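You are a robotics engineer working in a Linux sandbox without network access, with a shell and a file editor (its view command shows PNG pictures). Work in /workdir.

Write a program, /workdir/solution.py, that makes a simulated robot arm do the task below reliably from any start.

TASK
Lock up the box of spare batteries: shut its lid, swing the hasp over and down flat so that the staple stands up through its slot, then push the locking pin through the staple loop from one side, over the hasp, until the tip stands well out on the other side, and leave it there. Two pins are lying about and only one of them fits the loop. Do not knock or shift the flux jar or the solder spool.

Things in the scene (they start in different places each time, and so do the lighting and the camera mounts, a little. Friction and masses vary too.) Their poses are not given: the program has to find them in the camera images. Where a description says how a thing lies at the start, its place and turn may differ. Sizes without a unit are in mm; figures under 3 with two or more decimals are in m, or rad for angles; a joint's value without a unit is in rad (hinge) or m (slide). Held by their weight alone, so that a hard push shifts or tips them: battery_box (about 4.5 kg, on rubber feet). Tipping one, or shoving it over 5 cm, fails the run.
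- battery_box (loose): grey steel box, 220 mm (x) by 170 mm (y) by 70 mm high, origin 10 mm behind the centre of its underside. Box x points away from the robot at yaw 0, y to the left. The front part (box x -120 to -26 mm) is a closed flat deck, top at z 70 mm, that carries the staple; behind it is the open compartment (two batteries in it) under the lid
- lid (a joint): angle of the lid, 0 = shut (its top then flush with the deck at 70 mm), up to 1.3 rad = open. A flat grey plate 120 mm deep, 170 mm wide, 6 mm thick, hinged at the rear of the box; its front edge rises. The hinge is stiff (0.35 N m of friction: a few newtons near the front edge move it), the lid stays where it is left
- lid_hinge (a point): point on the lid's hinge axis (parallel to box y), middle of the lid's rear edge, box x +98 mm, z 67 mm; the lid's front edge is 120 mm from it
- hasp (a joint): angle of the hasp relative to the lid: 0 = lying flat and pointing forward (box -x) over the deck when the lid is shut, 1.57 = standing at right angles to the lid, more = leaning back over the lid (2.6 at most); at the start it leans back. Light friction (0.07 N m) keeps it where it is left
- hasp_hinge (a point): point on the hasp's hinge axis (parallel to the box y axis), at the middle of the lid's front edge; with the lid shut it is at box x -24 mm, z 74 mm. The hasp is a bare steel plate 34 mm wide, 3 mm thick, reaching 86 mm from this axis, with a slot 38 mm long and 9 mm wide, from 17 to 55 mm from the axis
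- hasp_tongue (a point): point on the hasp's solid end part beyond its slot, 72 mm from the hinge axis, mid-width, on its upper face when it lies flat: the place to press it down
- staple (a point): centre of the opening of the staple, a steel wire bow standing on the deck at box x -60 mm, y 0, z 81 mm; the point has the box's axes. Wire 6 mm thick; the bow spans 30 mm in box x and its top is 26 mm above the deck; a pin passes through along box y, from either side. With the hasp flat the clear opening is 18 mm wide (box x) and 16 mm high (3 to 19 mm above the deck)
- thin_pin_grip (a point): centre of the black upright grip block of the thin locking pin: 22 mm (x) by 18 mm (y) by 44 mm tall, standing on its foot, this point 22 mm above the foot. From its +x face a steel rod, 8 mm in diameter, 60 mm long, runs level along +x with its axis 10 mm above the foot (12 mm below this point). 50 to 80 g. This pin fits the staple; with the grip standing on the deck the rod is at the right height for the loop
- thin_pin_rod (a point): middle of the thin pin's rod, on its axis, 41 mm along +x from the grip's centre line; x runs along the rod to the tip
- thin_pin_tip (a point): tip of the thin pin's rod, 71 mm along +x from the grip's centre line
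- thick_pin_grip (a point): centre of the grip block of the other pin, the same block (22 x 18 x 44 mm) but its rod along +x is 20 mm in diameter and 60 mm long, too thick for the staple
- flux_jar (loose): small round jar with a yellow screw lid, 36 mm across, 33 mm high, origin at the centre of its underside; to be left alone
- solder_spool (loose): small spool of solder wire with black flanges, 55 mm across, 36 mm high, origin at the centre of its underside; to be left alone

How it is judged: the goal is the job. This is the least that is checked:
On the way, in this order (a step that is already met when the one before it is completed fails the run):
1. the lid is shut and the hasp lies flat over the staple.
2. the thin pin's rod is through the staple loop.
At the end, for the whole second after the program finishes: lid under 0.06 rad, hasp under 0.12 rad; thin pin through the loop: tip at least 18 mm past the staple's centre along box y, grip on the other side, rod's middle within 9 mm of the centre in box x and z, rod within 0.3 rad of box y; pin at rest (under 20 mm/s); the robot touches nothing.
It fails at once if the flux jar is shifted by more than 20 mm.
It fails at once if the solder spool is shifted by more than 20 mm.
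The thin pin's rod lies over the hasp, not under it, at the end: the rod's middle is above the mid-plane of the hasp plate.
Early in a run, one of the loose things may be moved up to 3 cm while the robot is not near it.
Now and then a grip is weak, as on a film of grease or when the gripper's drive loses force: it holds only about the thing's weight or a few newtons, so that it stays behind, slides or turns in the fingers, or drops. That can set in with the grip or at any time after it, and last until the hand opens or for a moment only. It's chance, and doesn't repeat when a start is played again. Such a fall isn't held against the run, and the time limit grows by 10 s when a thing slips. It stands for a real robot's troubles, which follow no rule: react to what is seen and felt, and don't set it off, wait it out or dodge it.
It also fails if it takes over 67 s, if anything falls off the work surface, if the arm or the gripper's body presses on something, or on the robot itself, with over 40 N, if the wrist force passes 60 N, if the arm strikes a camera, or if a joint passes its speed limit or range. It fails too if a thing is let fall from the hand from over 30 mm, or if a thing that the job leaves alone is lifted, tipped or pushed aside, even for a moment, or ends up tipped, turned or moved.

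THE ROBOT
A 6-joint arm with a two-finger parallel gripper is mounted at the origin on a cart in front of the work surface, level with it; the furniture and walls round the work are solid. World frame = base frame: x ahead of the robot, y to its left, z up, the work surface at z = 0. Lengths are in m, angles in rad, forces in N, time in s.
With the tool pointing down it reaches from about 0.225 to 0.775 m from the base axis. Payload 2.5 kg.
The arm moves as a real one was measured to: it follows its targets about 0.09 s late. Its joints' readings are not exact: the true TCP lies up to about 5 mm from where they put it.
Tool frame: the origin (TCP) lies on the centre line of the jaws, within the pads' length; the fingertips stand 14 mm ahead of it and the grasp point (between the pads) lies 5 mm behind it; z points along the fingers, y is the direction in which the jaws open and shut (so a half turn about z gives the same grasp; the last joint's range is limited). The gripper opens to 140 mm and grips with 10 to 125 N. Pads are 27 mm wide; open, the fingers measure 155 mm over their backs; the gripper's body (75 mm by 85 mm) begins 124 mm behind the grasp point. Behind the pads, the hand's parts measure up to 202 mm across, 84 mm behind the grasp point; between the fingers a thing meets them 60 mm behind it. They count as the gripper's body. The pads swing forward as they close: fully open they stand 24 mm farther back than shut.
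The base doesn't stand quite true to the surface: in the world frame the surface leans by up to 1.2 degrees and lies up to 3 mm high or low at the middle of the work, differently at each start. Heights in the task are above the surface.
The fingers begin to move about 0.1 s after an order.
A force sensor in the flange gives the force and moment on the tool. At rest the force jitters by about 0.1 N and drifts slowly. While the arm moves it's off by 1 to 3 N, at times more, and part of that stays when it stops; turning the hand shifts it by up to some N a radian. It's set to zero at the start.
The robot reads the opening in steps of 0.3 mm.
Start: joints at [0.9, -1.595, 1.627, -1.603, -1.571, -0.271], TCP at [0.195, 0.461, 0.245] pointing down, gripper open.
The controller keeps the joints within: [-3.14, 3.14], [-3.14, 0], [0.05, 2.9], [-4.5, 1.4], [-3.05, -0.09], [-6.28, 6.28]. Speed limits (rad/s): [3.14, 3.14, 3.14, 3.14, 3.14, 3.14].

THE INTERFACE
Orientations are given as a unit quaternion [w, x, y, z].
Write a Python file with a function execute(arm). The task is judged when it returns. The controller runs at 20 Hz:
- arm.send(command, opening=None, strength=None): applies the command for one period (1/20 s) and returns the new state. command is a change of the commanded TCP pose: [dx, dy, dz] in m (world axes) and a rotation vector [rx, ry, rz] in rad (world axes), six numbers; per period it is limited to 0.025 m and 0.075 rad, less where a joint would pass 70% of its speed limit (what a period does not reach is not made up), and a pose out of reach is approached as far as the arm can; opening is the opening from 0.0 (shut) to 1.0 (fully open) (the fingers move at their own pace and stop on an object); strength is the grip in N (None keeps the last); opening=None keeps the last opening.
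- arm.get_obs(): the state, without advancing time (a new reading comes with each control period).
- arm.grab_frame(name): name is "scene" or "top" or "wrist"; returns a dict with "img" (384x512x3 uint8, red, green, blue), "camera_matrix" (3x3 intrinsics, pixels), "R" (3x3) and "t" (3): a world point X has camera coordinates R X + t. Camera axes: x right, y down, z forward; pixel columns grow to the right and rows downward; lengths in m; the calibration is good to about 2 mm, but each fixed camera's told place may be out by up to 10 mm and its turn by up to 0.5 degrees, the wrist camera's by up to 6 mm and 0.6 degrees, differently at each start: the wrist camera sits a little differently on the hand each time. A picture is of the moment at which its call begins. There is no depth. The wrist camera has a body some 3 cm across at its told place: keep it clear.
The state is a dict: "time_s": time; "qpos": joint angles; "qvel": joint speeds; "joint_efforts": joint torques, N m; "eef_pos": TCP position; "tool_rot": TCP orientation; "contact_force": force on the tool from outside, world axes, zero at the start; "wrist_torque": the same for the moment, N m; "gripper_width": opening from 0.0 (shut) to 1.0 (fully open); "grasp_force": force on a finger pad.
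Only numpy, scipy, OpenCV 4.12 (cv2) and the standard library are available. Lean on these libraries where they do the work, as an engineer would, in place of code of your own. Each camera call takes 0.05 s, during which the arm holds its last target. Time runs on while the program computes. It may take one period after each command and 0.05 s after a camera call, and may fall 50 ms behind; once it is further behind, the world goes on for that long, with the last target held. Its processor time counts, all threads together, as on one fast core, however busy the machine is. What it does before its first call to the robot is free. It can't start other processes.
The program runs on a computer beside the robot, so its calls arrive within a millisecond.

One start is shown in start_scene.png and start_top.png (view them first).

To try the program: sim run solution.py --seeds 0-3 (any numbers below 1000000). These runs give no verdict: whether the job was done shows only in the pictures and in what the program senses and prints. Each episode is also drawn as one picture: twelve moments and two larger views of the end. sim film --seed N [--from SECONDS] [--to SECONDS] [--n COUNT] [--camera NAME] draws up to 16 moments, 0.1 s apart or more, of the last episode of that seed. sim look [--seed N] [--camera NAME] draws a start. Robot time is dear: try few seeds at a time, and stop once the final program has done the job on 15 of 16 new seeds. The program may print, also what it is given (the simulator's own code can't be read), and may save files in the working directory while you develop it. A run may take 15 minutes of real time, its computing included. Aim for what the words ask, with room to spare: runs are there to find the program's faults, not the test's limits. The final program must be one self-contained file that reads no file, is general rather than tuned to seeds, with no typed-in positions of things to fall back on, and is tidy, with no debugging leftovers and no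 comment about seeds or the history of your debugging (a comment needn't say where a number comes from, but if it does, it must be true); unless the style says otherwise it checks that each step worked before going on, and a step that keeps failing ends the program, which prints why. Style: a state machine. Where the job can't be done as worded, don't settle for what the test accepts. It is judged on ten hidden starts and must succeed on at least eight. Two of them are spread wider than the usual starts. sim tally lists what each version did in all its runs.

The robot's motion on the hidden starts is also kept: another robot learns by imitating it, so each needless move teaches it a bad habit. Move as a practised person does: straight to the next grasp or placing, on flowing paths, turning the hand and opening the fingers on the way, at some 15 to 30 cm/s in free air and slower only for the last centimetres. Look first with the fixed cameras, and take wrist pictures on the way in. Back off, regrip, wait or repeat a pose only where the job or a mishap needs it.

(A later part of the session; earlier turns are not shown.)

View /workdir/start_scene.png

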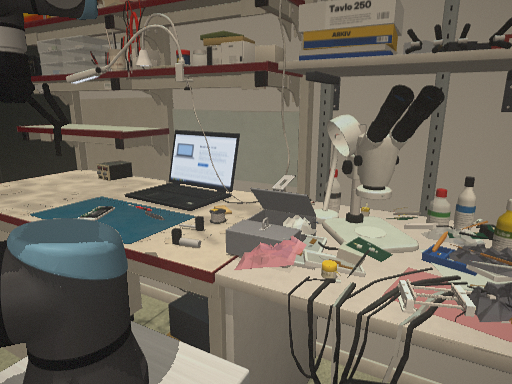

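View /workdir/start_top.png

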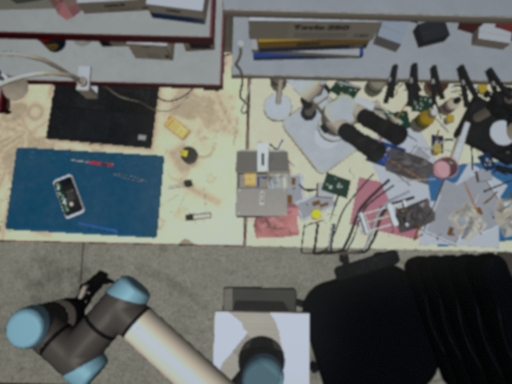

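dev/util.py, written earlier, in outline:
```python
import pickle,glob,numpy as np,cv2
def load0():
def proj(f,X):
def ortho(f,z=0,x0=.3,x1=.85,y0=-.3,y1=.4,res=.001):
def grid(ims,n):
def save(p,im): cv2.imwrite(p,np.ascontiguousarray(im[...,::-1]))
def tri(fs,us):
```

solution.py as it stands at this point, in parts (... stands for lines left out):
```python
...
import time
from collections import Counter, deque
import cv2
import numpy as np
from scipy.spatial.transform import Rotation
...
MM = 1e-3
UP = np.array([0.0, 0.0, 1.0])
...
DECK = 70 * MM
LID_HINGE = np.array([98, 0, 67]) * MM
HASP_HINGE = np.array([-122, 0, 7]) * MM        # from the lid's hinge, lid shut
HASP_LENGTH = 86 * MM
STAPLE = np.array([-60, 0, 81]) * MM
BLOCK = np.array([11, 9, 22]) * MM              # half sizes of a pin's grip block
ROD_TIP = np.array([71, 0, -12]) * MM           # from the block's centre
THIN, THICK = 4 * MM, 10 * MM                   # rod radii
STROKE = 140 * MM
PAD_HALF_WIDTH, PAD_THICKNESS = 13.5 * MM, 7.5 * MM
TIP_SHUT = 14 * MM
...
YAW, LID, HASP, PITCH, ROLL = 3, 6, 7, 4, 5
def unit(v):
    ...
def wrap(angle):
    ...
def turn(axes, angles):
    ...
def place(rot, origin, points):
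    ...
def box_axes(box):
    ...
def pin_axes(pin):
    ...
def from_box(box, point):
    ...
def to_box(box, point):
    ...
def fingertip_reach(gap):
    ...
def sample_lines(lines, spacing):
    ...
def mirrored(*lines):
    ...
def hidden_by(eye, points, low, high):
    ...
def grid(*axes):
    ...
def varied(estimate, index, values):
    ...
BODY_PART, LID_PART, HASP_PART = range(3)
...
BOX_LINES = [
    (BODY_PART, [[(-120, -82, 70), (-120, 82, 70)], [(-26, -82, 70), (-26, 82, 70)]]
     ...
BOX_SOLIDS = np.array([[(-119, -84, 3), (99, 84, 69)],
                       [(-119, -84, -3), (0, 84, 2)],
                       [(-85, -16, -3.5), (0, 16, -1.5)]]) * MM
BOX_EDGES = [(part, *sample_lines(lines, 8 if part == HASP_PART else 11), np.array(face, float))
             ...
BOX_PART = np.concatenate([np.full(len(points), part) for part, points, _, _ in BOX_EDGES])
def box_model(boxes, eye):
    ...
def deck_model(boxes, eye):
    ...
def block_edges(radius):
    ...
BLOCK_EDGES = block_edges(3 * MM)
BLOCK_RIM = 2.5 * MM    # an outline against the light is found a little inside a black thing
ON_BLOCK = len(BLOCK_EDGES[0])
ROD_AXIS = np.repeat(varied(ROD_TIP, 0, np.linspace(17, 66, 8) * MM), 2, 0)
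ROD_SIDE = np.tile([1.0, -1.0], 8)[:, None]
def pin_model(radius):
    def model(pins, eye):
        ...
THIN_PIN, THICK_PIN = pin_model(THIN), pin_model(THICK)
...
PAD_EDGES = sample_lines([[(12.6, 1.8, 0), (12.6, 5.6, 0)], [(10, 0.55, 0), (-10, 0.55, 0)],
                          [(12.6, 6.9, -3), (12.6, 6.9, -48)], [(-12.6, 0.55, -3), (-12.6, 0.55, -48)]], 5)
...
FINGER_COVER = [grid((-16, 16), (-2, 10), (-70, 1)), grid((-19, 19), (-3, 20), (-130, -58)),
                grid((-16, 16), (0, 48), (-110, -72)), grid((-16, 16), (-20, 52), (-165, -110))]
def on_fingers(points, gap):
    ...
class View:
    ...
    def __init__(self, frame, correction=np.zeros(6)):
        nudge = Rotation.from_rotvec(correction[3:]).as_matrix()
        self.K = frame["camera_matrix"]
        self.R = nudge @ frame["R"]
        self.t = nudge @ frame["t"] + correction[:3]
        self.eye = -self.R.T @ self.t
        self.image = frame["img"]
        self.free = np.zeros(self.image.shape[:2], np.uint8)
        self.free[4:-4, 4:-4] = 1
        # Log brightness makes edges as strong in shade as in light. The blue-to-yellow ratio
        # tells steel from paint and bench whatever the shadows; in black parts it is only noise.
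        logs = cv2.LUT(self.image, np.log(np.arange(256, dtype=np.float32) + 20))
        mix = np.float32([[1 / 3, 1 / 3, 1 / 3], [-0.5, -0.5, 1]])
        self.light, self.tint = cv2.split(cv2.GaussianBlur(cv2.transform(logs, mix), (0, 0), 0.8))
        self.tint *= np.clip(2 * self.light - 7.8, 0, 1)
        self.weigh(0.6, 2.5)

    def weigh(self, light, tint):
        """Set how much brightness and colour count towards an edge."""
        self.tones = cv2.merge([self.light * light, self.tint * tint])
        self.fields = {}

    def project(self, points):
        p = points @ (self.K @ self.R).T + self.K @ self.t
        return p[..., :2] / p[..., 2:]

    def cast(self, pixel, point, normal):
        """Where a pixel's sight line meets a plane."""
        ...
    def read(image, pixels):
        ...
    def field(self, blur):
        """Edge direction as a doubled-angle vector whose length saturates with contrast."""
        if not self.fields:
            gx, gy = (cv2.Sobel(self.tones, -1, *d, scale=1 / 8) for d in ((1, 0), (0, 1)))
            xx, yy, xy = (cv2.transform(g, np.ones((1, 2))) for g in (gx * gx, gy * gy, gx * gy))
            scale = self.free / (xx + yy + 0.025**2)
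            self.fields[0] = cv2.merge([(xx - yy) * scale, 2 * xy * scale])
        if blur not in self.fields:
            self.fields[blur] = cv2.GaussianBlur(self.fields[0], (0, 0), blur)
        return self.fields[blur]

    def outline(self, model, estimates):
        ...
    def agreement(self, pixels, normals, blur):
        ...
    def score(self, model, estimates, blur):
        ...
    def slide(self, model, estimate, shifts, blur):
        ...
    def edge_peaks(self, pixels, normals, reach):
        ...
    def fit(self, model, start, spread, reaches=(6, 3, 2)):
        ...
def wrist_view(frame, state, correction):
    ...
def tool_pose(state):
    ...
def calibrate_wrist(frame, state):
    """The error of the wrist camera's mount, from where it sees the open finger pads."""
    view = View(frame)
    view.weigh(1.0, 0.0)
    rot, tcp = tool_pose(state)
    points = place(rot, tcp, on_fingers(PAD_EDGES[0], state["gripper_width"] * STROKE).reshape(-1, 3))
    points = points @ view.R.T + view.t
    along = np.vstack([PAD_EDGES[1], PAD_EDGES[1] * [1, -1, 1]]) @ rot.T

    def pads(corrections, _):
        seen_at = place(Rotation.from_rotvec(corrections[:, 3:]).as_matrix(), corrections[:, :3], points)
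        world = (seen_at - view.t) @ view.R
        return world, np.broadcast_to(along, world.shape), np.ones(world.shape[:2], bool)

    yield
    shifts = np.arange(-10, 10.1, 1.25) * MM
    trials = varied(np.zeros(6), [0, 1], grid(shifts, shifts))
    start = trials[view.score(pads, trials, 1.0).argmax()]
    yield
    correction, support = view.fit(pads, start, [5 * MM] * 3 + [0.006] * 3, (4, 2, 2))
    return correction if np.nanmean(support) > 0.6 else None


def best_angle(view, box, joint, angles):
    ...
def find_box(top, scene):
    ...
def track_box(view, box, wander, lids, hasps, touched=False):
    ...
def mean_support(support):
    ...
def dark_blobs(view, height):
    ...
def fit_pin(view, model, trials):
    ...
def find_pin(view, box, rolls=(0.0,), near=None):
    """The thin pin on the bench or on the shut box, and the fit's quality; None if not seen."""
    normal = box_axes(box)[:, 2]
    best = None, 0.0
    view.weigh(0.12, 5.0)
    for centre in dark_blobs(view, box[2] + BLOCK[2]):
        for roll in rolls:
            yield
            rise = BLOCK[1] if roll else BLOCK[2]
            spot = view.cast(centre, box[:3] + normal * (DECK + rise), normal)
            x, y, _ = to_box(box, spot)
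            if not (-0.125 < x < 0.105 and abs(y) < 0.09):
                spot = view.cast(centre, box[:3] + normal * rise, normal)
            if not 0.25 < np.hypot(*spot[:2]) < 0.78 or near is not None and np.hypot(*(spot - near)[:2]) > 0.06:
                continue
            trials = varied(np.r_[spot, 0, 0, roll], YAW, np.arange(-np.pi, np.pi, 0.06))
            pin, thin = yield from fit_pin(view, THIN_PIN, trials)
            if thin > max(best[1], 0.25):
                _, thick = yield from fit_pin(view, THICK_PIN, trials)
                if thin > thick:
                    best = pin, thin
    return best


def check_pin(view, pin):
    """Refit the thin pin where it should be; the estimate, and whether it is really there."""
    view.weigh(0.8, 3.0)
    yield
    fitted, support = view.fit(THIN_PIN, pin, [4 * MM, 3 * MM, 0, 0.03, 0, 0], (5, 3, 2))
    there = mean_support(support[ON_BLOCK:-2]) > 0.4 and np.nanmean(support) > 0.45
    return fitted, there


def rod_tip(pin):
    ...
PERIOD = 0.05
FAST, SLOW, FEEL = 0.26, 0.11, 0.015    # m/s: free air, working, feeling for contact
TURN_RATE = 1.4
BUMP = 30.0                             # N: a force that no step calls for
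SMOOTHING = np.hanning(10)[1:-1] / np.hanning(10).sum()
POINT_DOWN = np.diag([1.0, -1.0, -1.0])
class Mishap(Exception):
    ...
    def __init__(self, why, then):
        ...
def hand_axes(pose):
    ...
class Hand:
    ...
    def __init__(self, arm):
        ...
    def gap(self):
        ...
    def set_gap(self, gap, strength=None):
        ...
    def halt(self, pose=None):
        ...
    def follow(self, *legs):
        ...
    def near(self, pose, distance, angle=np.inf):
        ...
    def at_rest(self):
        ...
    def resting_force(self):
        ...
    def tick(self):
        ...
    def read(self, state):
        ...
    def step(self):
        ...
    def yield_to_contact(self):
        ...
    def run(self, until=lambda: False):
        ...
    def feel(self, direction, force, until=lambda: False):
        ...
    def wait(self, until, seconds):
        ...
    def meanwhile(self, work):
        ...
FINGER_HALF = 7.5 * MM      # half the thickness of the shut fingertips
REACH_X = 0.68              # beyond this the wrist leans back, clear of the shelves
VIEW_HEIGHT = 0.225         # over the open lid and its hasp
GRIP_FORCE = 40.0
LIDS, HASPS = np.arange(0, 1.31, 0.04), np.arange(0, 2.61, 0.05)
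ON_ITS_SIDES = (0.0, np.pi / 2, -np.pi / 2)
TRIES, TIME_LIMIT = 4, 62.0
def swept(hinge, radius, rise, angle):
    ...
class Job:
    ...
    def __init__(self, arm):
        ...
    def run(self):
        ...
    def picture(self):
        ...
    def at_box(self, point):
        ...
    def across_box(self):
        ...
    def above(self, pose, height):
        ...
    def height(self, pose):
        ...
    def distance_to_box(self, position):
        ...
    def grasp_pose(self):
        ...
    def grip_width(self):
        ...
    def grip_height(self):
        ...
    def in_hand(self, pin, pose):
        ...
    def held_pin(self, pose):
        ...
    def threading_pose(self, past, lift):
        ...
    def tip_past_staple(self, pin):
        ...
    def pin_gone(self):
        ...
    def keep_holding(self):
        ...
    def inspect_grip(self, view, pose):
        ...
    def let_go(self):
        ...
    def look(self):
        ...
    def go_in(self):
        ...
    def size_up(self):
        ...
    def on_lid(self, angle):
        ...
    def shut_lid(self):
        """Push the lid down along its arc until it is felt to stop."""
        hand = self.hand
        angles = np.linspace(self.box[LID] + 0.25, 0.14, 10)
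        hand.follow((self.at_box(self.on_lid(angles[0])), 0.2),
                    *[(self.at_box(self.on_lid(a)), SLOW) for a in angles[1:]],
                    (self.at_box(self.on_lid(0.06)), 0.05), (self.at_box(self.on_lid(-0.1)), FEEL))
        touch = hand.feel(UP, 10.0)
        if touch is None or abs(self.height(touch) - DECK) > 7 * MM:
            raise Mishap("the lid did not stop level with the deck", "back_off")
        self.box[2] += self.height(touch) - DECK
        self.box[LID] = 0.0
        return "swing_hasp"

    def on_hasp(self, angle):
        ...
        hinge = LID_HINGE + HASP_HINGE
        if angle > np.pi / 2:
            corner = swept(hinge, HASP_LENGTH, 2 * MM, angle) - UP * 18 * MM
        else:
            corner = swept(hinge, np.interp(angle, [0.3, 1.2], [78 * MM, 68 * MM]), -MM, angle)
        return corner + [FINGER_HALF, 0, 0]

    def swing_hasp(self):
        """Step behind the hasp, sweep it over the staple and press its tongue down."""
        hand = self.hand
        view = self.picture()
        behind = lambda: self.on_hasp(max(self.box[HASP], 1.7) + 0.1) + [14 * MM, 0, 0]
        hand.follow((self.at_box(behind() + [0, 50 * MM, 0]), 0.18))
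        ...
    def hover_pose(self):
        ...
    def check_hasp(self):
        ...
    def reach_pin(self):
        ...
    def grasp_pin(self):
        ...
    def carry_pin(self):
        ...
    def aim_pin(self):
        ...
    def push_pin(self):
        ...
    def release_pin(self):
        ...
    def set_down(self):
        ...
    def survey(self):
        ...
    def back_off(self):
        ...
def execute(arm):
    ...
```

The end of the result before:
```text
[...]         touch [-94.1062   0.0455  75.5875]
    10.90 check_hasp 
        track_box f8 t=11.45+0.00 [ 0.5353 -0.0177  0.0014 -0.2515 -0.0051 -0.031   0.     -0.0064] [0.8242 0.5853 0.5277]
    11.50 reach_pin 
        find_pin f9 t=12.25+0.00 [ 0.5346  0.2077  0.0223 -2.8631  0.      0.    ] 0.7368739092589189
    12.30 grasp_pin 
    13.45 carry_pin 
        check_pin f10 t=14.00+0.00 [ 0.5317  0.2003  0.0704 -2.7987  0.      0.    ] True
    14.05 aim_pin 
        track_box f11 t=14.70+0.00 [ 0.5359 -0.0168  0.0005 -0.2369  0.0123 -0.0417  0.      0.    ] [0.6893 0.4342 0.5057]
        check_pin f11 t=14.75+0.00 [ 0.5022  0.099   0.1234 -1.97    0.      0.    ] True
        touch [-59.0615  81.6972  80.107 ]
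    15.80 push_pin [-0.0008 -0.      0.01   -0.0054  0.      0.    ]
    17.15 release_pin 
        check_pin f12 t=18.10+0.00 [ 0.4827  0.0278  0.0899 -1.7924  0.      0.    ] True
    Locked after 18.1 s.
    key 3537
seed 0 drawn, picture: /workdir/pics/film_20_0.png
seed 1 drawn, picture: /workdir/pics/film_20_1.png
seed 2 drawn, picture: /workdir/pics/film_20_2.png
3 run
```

```bash
cd /workdir/dev; cat > ov.py <<'E'
import sys;sys.path.insert(0,'/workdir');sys.dont_write_bytecode=True
from util import *
import util, solution as S
def fin(w):
    try:
        while True: next(w)
    except StopIteration as d: return d.value
_c={}
def load(k):
    if k not in _c:_c[k]=pickle.load(open('/workdir/dev/d2/%s.pkl'%k,'rb'))
    return _c[k]
def view(D,i): return S.wrist_view(D['F'][i],D['F'][i]['obs'],D['mount'])
def show(k,i,s=3,box=(70,0,340,290)):
    D=load(k);v=view(D,i);im=None
    for n,j,a,kw,r in D['fits']:
        if j!=i: continue
        if n=='track_box': im=draw(v,S.box_model,r[0],s,im=im)
        elif r[0] is not None: im=draw(v,S.THIN_PIN,r[0],s,im=im,col=(0,200,0))
    if im is None: im=cv2.resize(v.image,None,fx=s,fy=s,interpolation=cv2.INTER_CUBIC)
    x,y,w,h=box;return im[y*s:(y+h)*s,x*s:(x+w)*s]
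if __name__=='__main__':
    save('a.png',util.grid([show(a.split(':')[0],int(a.split(':')[1])) for a in sys.argv[1:]],2))
E
python3 ov.py 3747:4 3747:5 3747:6 3747:9; cp a.png b.png; python3 ov.py 3537:4 3537:5 3927:5 3927:10
```

View /workdir/dev/b.png

View /workdir/dev/a.png

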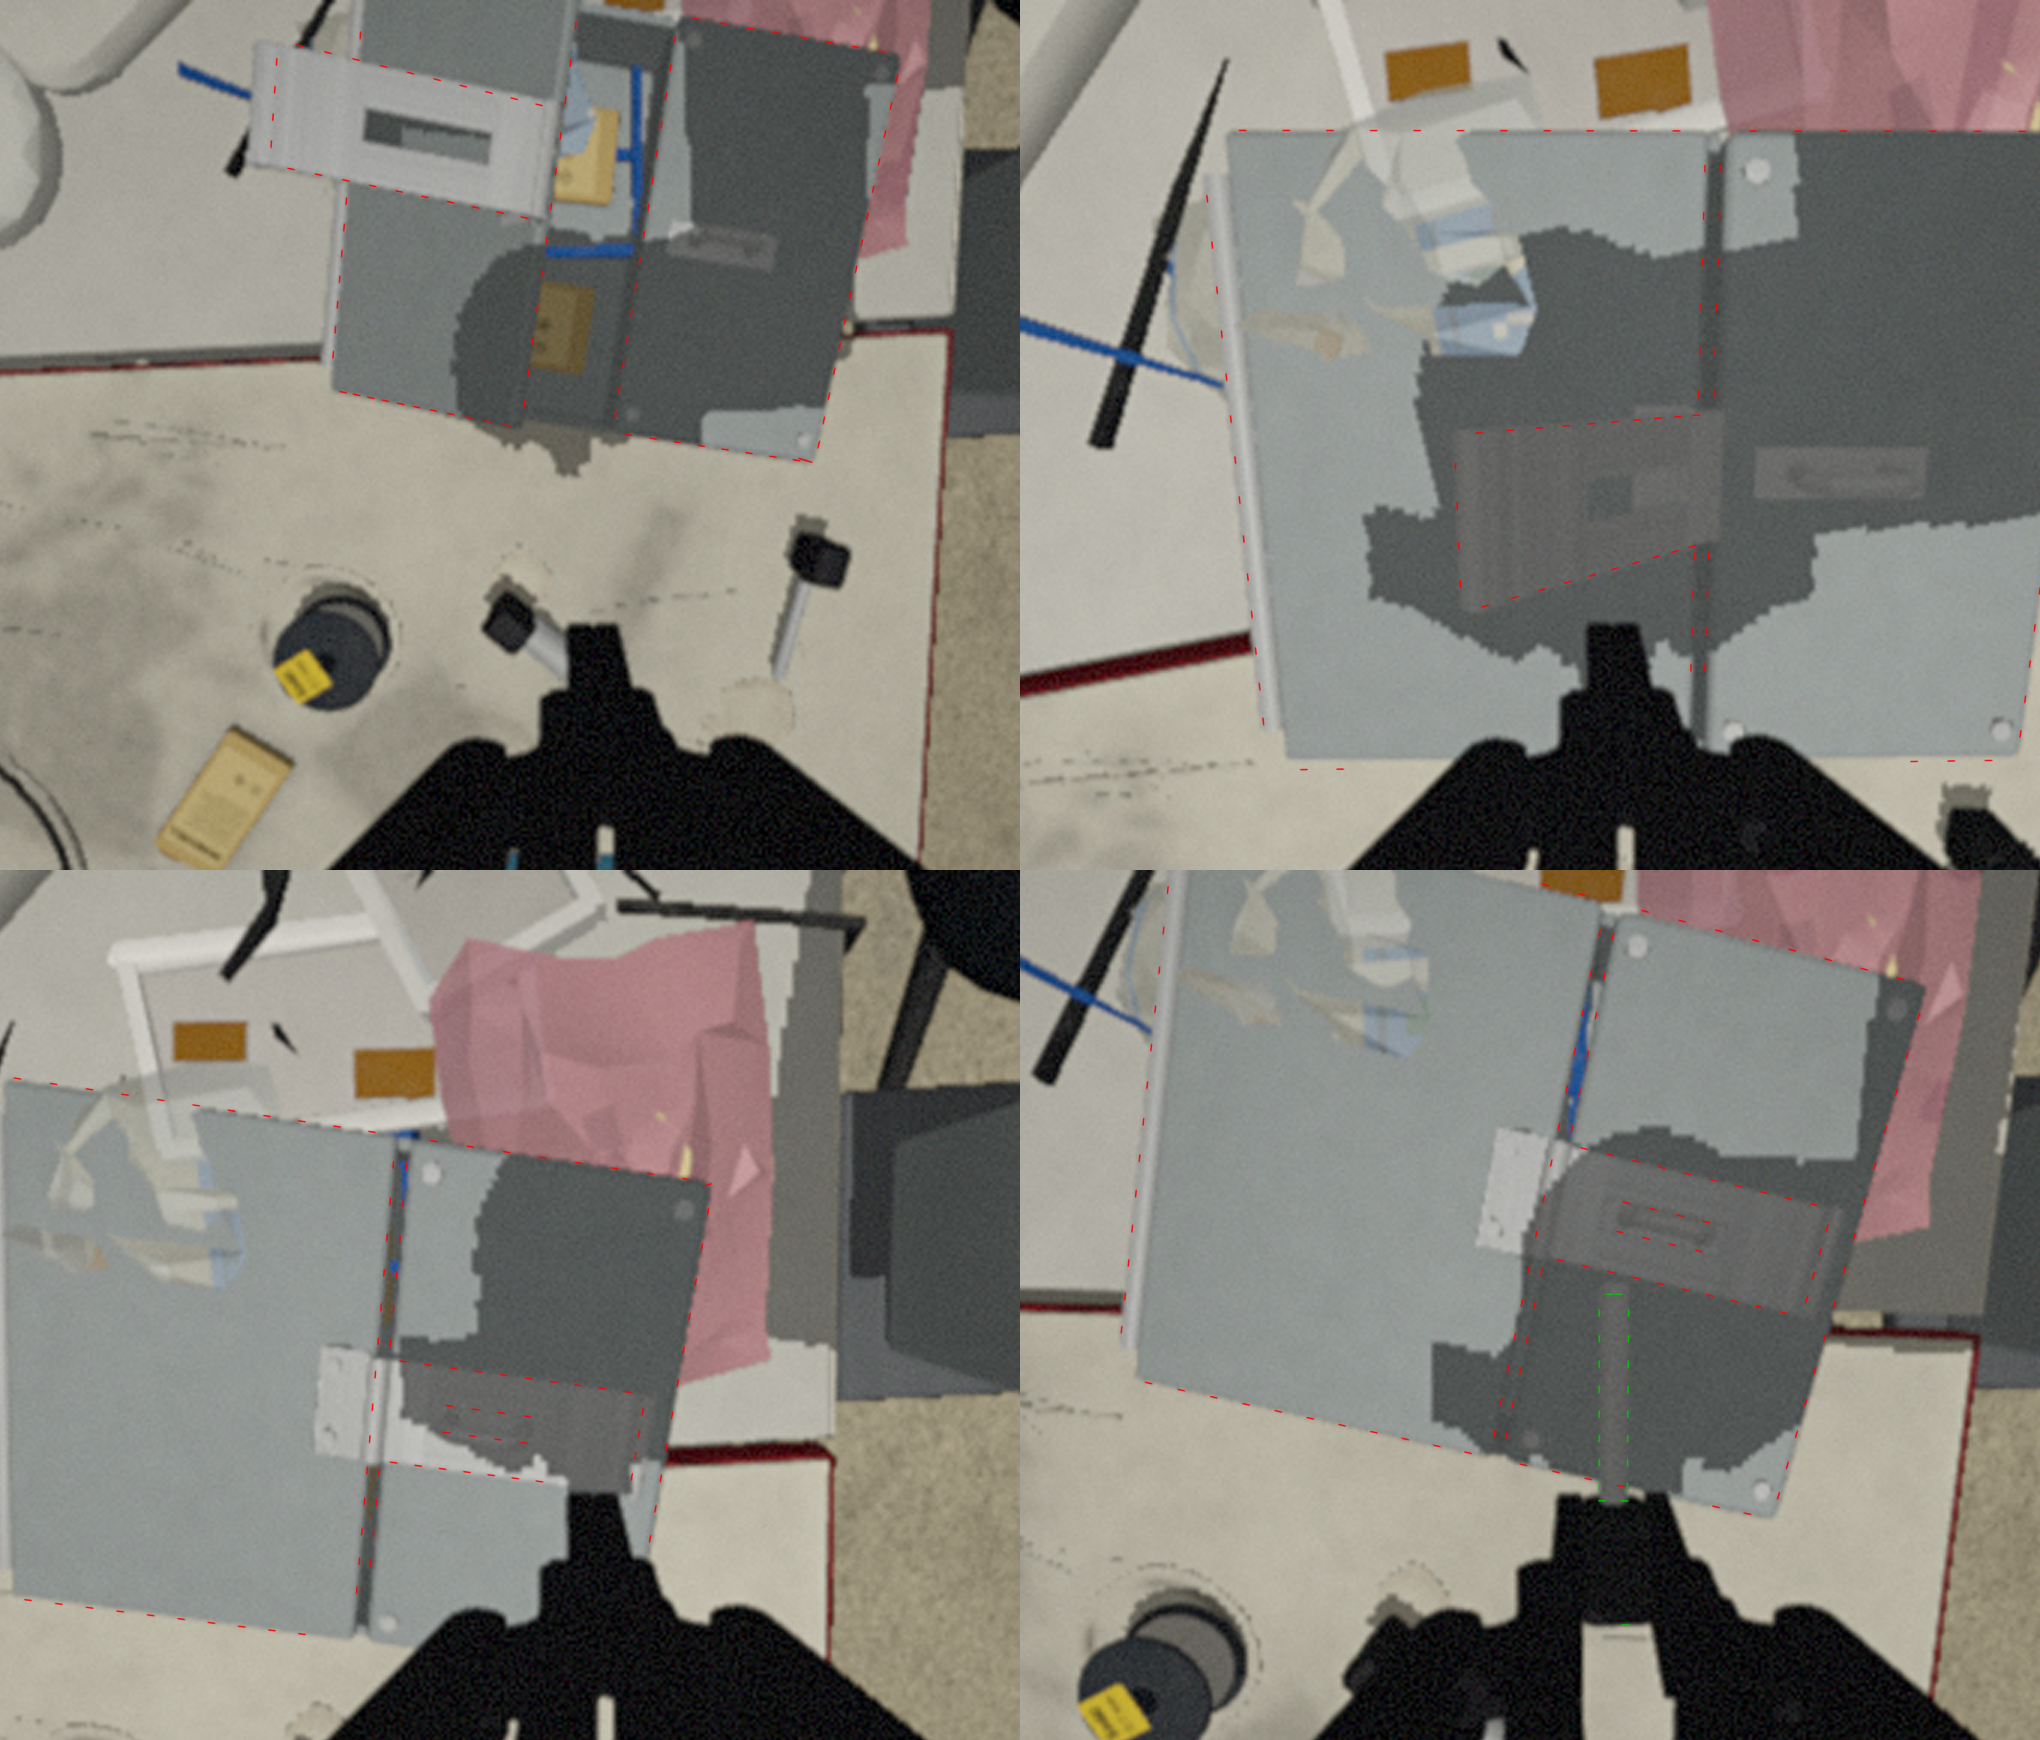

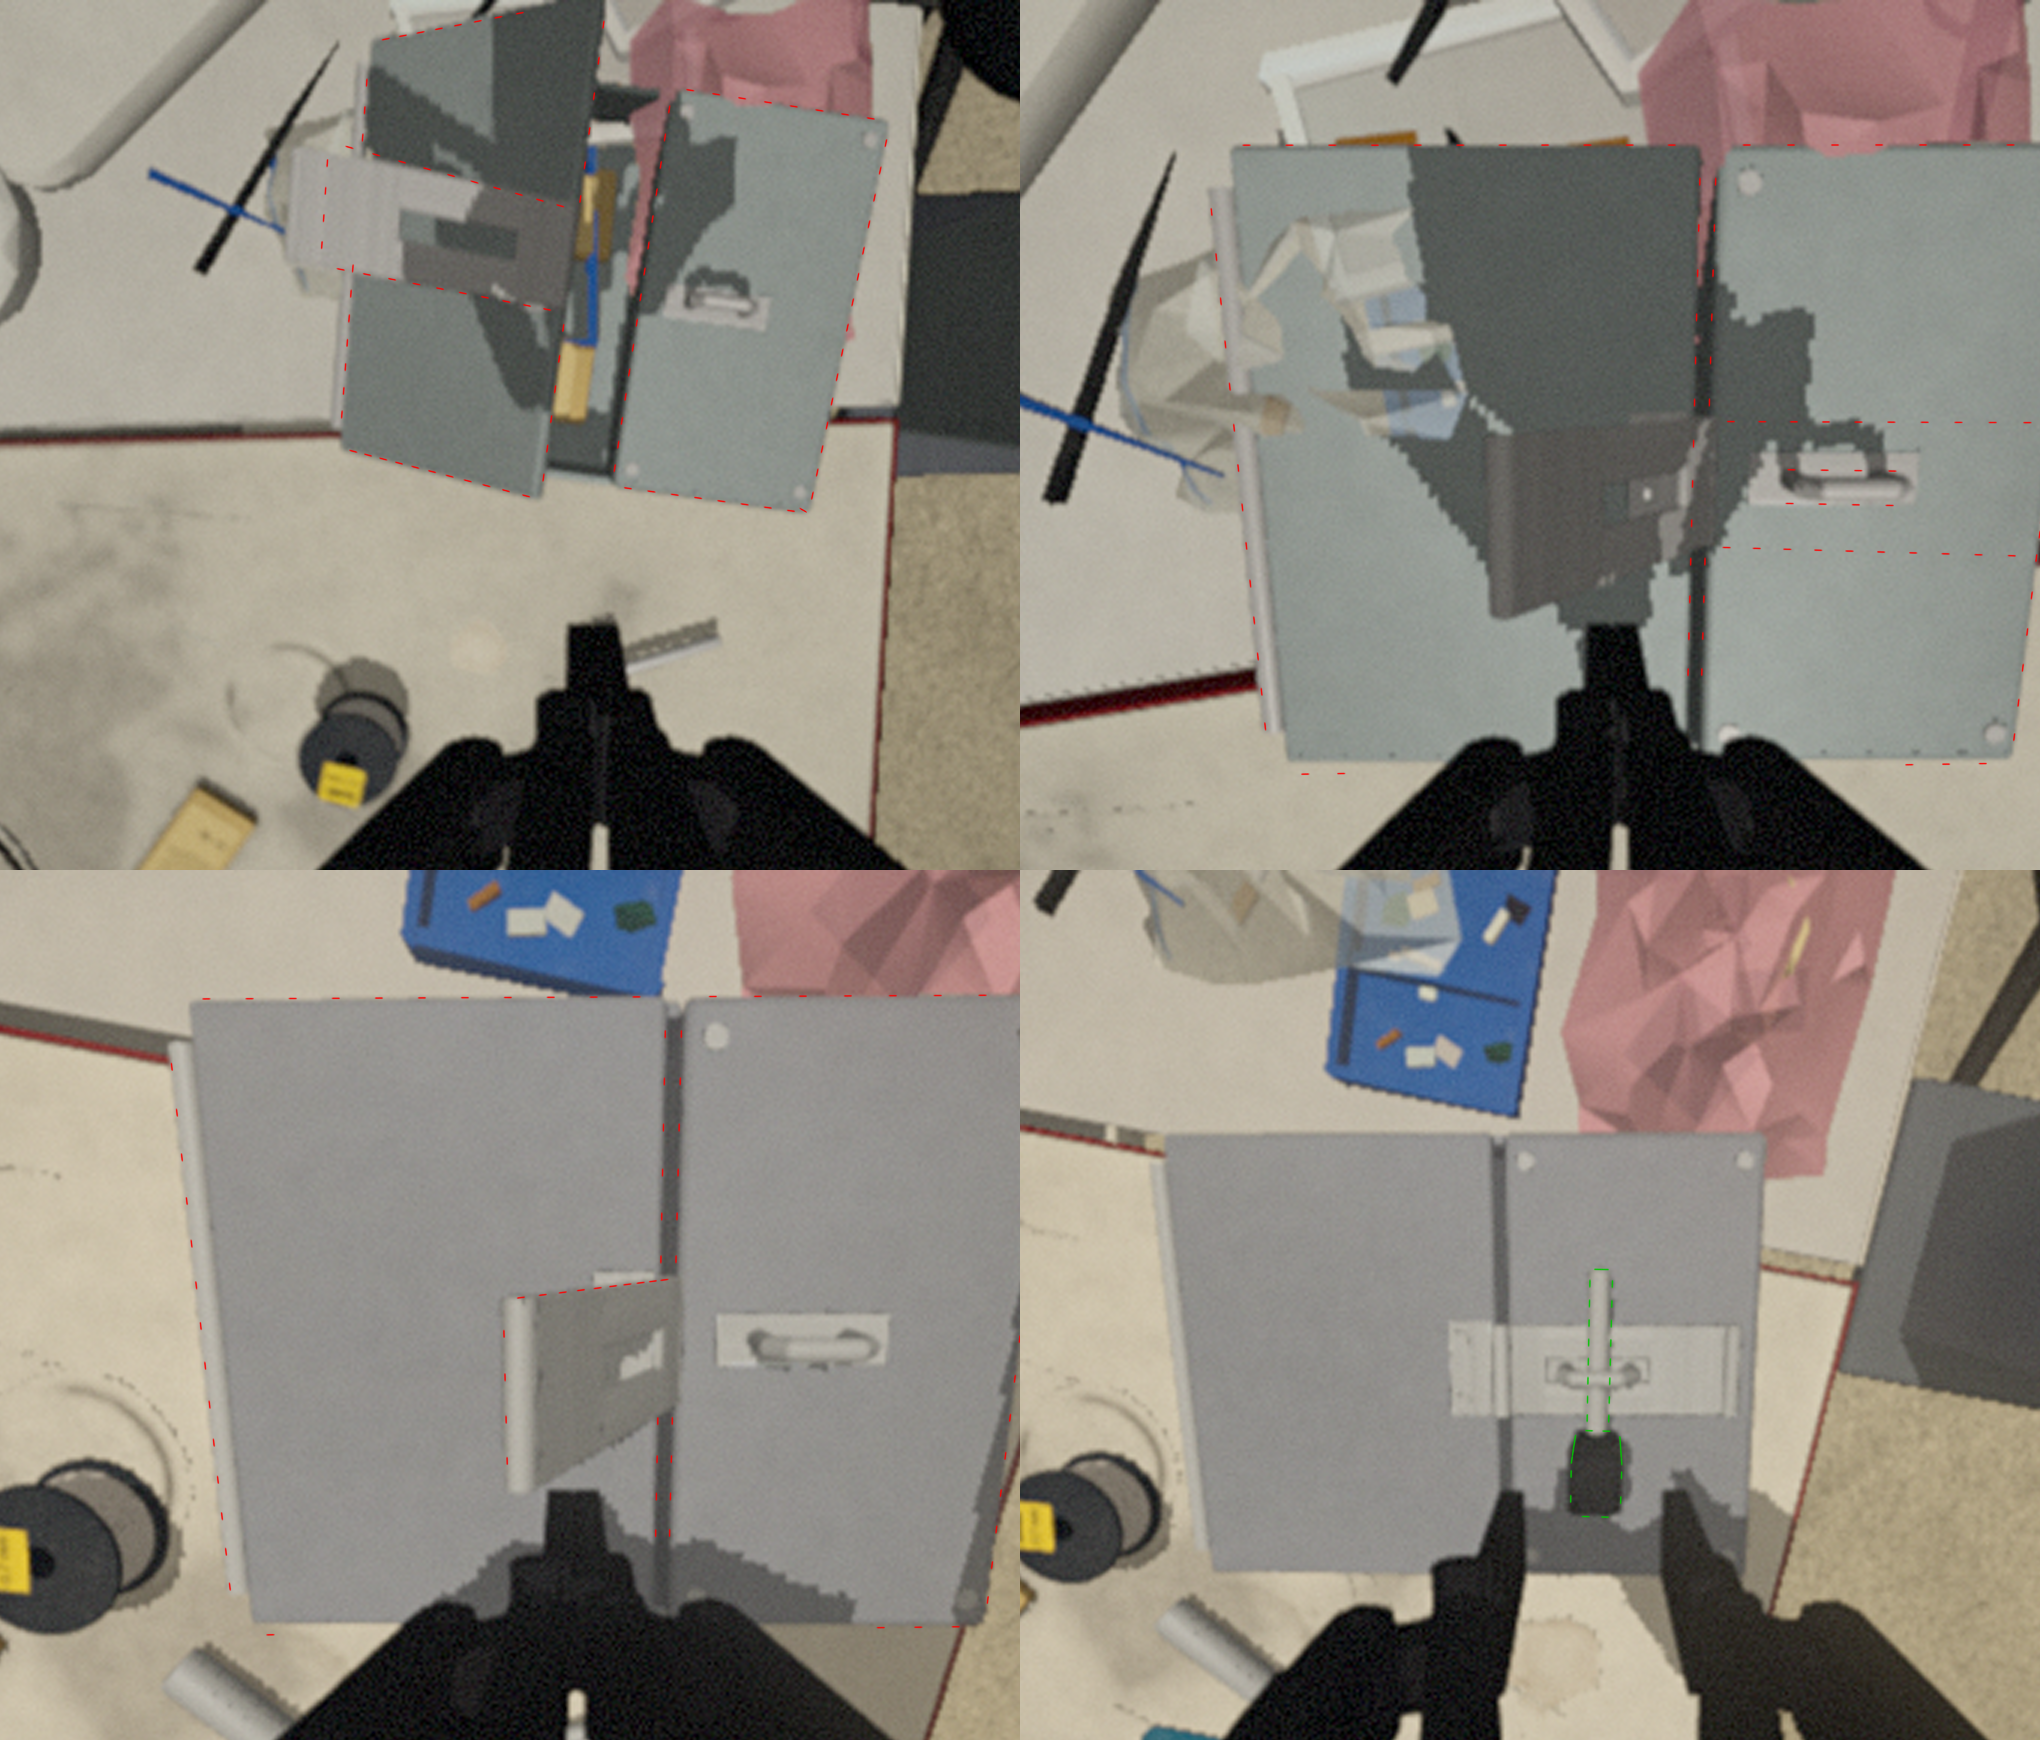

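```bash
cd /workdir; export OPENBLAS_NUM_THREADS=1; python3 - <<'E'
s=open('solution.py').read()
a=s.index("        # Log brightness makes");b=s.index("    def project(")
s=s[:a]+'''        # Log brightness makes edges as strong in shade as in light. Two colour ratios tell
        # steel from paint and bench whatever the shadows; in black parts they are only noise.
        logs = cv2.LUT(self.image, np.log(np.arange(256, dtype=np.float32) + 20))
        mix = np.float32([[1 / 3, 1 / 3, 1 / 3], [-0.5, -0.5, 1], [1, -1, 0]])
        self.light, *tints = cv2.split(cv2.GaussianBlur(cv2.transform(logs, mix), (0, 0), 0.8))
        lit = np.clip(2 * self.light - 7.8, 0, 1)
        self.tints = [tint * lit for tint in tints]
        self.weigh(0.7, 2.5, 2.5)

    def weigh(self, light, blue, red):
        """Set how much brightness and the two colour ratios count towards an edge."""
        self.tones = cv2.merge([self.light * light, self.tints[0] * blue, self.tints[1] * red])
        self.fields = {}

'''+s[b:]
s=s.replace("np.ones((1, 2))","np.ones((1, 3))").replace("weigh(1.0, 0.0)","weigh(1.0, 0.0, 0.0)").replace("weigh(0.12, 5.0)","weigh(0.12, 5.0, 3.0)").replace("weigh(0.8, 3.0)","weigh(0.8, 4.0, 4.0)")
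open('solution.py','w').write(s)
E
cd dev; cat > rect.py <<'E'
from ov import *
ims=[]
keep=np.ones(len(S.BOX_PART),bool)
P=np.vstack([e[1] for e in S.BOX_EDGES]);keep&=~((S.BOX_PART==1)&(P[:,0]>0));keep&=S.BOX_PART<2
m=lambda e,eye:tuple(a[:,keep] for a in S.box_model(e,eye))
for k,idx in (('3747',(5,6,9,10,14)),('3927',(5,6,9,10,14)),('3537',(7,8,11,12))):
    D=load(k);b0=[f[4][0] for f in D['fits'] if f[0]=='track_box'][-2].copy();b0[4:6]=0
    for i in idx:
        v=view(D,i);b=b0.copy();b[7]=2.1 if i==idx[0] else 0
        b,s=v.fit(m,b,[.01,.01,.01,.05,.02,.02,0,0],(8,5,3,2,2));print(k,i,b,np.nanmean(s))
        if i in idx[2:4]:
            xs=np.arange(-130,115,.25);ys=np.arange(95,-95,-.25)
            X=np.stack(np.broadcast_arrays(xs[None],ys[:,None],70),-1)*1e-3
            im=S.View.read(v.image,v.project(S.from_box(b,X)));im=np.clip(im*1.4,0,255).astype('u1')
            for x in(-120,-110,-60,-26,-22,0,98,105): im[::8,int((x+130)*4)]=(255,0,0)
            for y in(-85,-17,0,17,85): im[int((95-y)*4),::8]=(255,0,0)
            ims.append(im)
    for (s0,_,_,r,_),(s1,*_) in zip(D['L'],D['L'][1:]):
        if s0!=s1 and s0 in('shut_lid','swing_hasp','aim_pin'): print('  ',s0,r['eef_pos']-[0,0,.014],S.to_box(b,r['eef_pos']-[0,0,.014]))
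save('a.png',util.grid(ims[:4],2))
E
python3 rect.py
```

View /workdir/dev/a.png

```text
3747 5 [ 0.5639  0.0214  0.0028 -0.1943  0.0085 -0.0174  0.      2.1   ] 0.741105501248977
3747 6 [ 0.5645  0.0212  0.004  -0.1963  0.0078 -0.0128  0.      0.    ] 0.7965781454248432
3747 9 [ 0.5645  0.0211  0.0033 -0.1948  0.0051 -0.015   0.      0.    ] 0.7288456882486908
3747 10 [ 0.5645  0.021   0.003  -0.1946  0.0029 -0.0094  0.      0.    ] 0.7472417966310413
3747 14 [ 0.5649  0.0211  0.0025 -0.1942  0.0016 -0.0124  0.      0.    ] 0.7620370913990643
   shut_lid [0.5743 0.0744 0.0764] [-0.0002  0.0544  0.0737]
   swing_hasp [0.4711 0.0393 0.0789] [-0.0947  0.0001  0.0775]
   aim_pin [0.5197 0.11   0.0818] [-0.0605  0.0789  0.0797]
3927 5 [0.5381 0.129  0.0012 0.1802 0.001  0.0031 0.     2.1   ] 0.8609009108400462
3927 6 [ 0.5384  0.1284  0.0016  0.1789 -0.0048  0.0004  0.      0.    ] 0.8576930304452227
3927 9 [0.5384 0.1288 0.0011 0.1806 0.0005 0.0052 0.     0.    ] 0.7822105352172027
3927 10 [ 0.5386  0.1287  0.0009  0.1809 -0.0029  0.0014  0.      0.    ] 0.8259623568345029
3927 14 [ 0.5385  0.1292  0.0002  0.1803 -0.0014  0.0013  0.      0.    ] 0.8324886760569401
   shut_lid [0.5301 0.1833 0.0736] [0.0014 0.0547 0.0734]
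   swing_hasp [0.4459 0.1122 0.0775] [-0.0942 -0.0002  0.0772]
   aim_pin [0.4648 0.1993 0.0877] [-0.06    0.0821  0.0874]
3537 7 [ 0.5337 -0.0168 -0.0013 -0.2433  0.0021 -0.0061  0.      2.1   ] 0.8474148081665295
3537 8 [ 0.5341 -0.0169 -0.0012 -0.2479  0.0074 -0.0116  0.      0.    ] 0.8736368661045811
3537 11 [ 0.5342 -0.0171 -0.0024 -0.2417  0.0043 -0.0183  0.      0.    ] 0.7788650842513438
3537 12 [ 0.5336 -0.0172 -0.0017 -0.2435  0.0005 -0.0104  0.      0.    ] 0.8096267697359338
   shut_lid [0.5489 0.0568 0.0729] [-0.0023  0.0758  0.0744]
   swing_hasp [0.5352 0.0092 0.1464] [-0.0034  0.0265  0.1481]
   shut_lid [0.5456 0.0366 0.0727] [-0.0007  0.0554  0.0743]
   swing_hasp [0.4417 0.006  0.0745] [-0.0941  0.0006  0.0772]
   aim_pin [0.494  0.0753 0.08  ] [-0.06    0.0805  0.0821]
```

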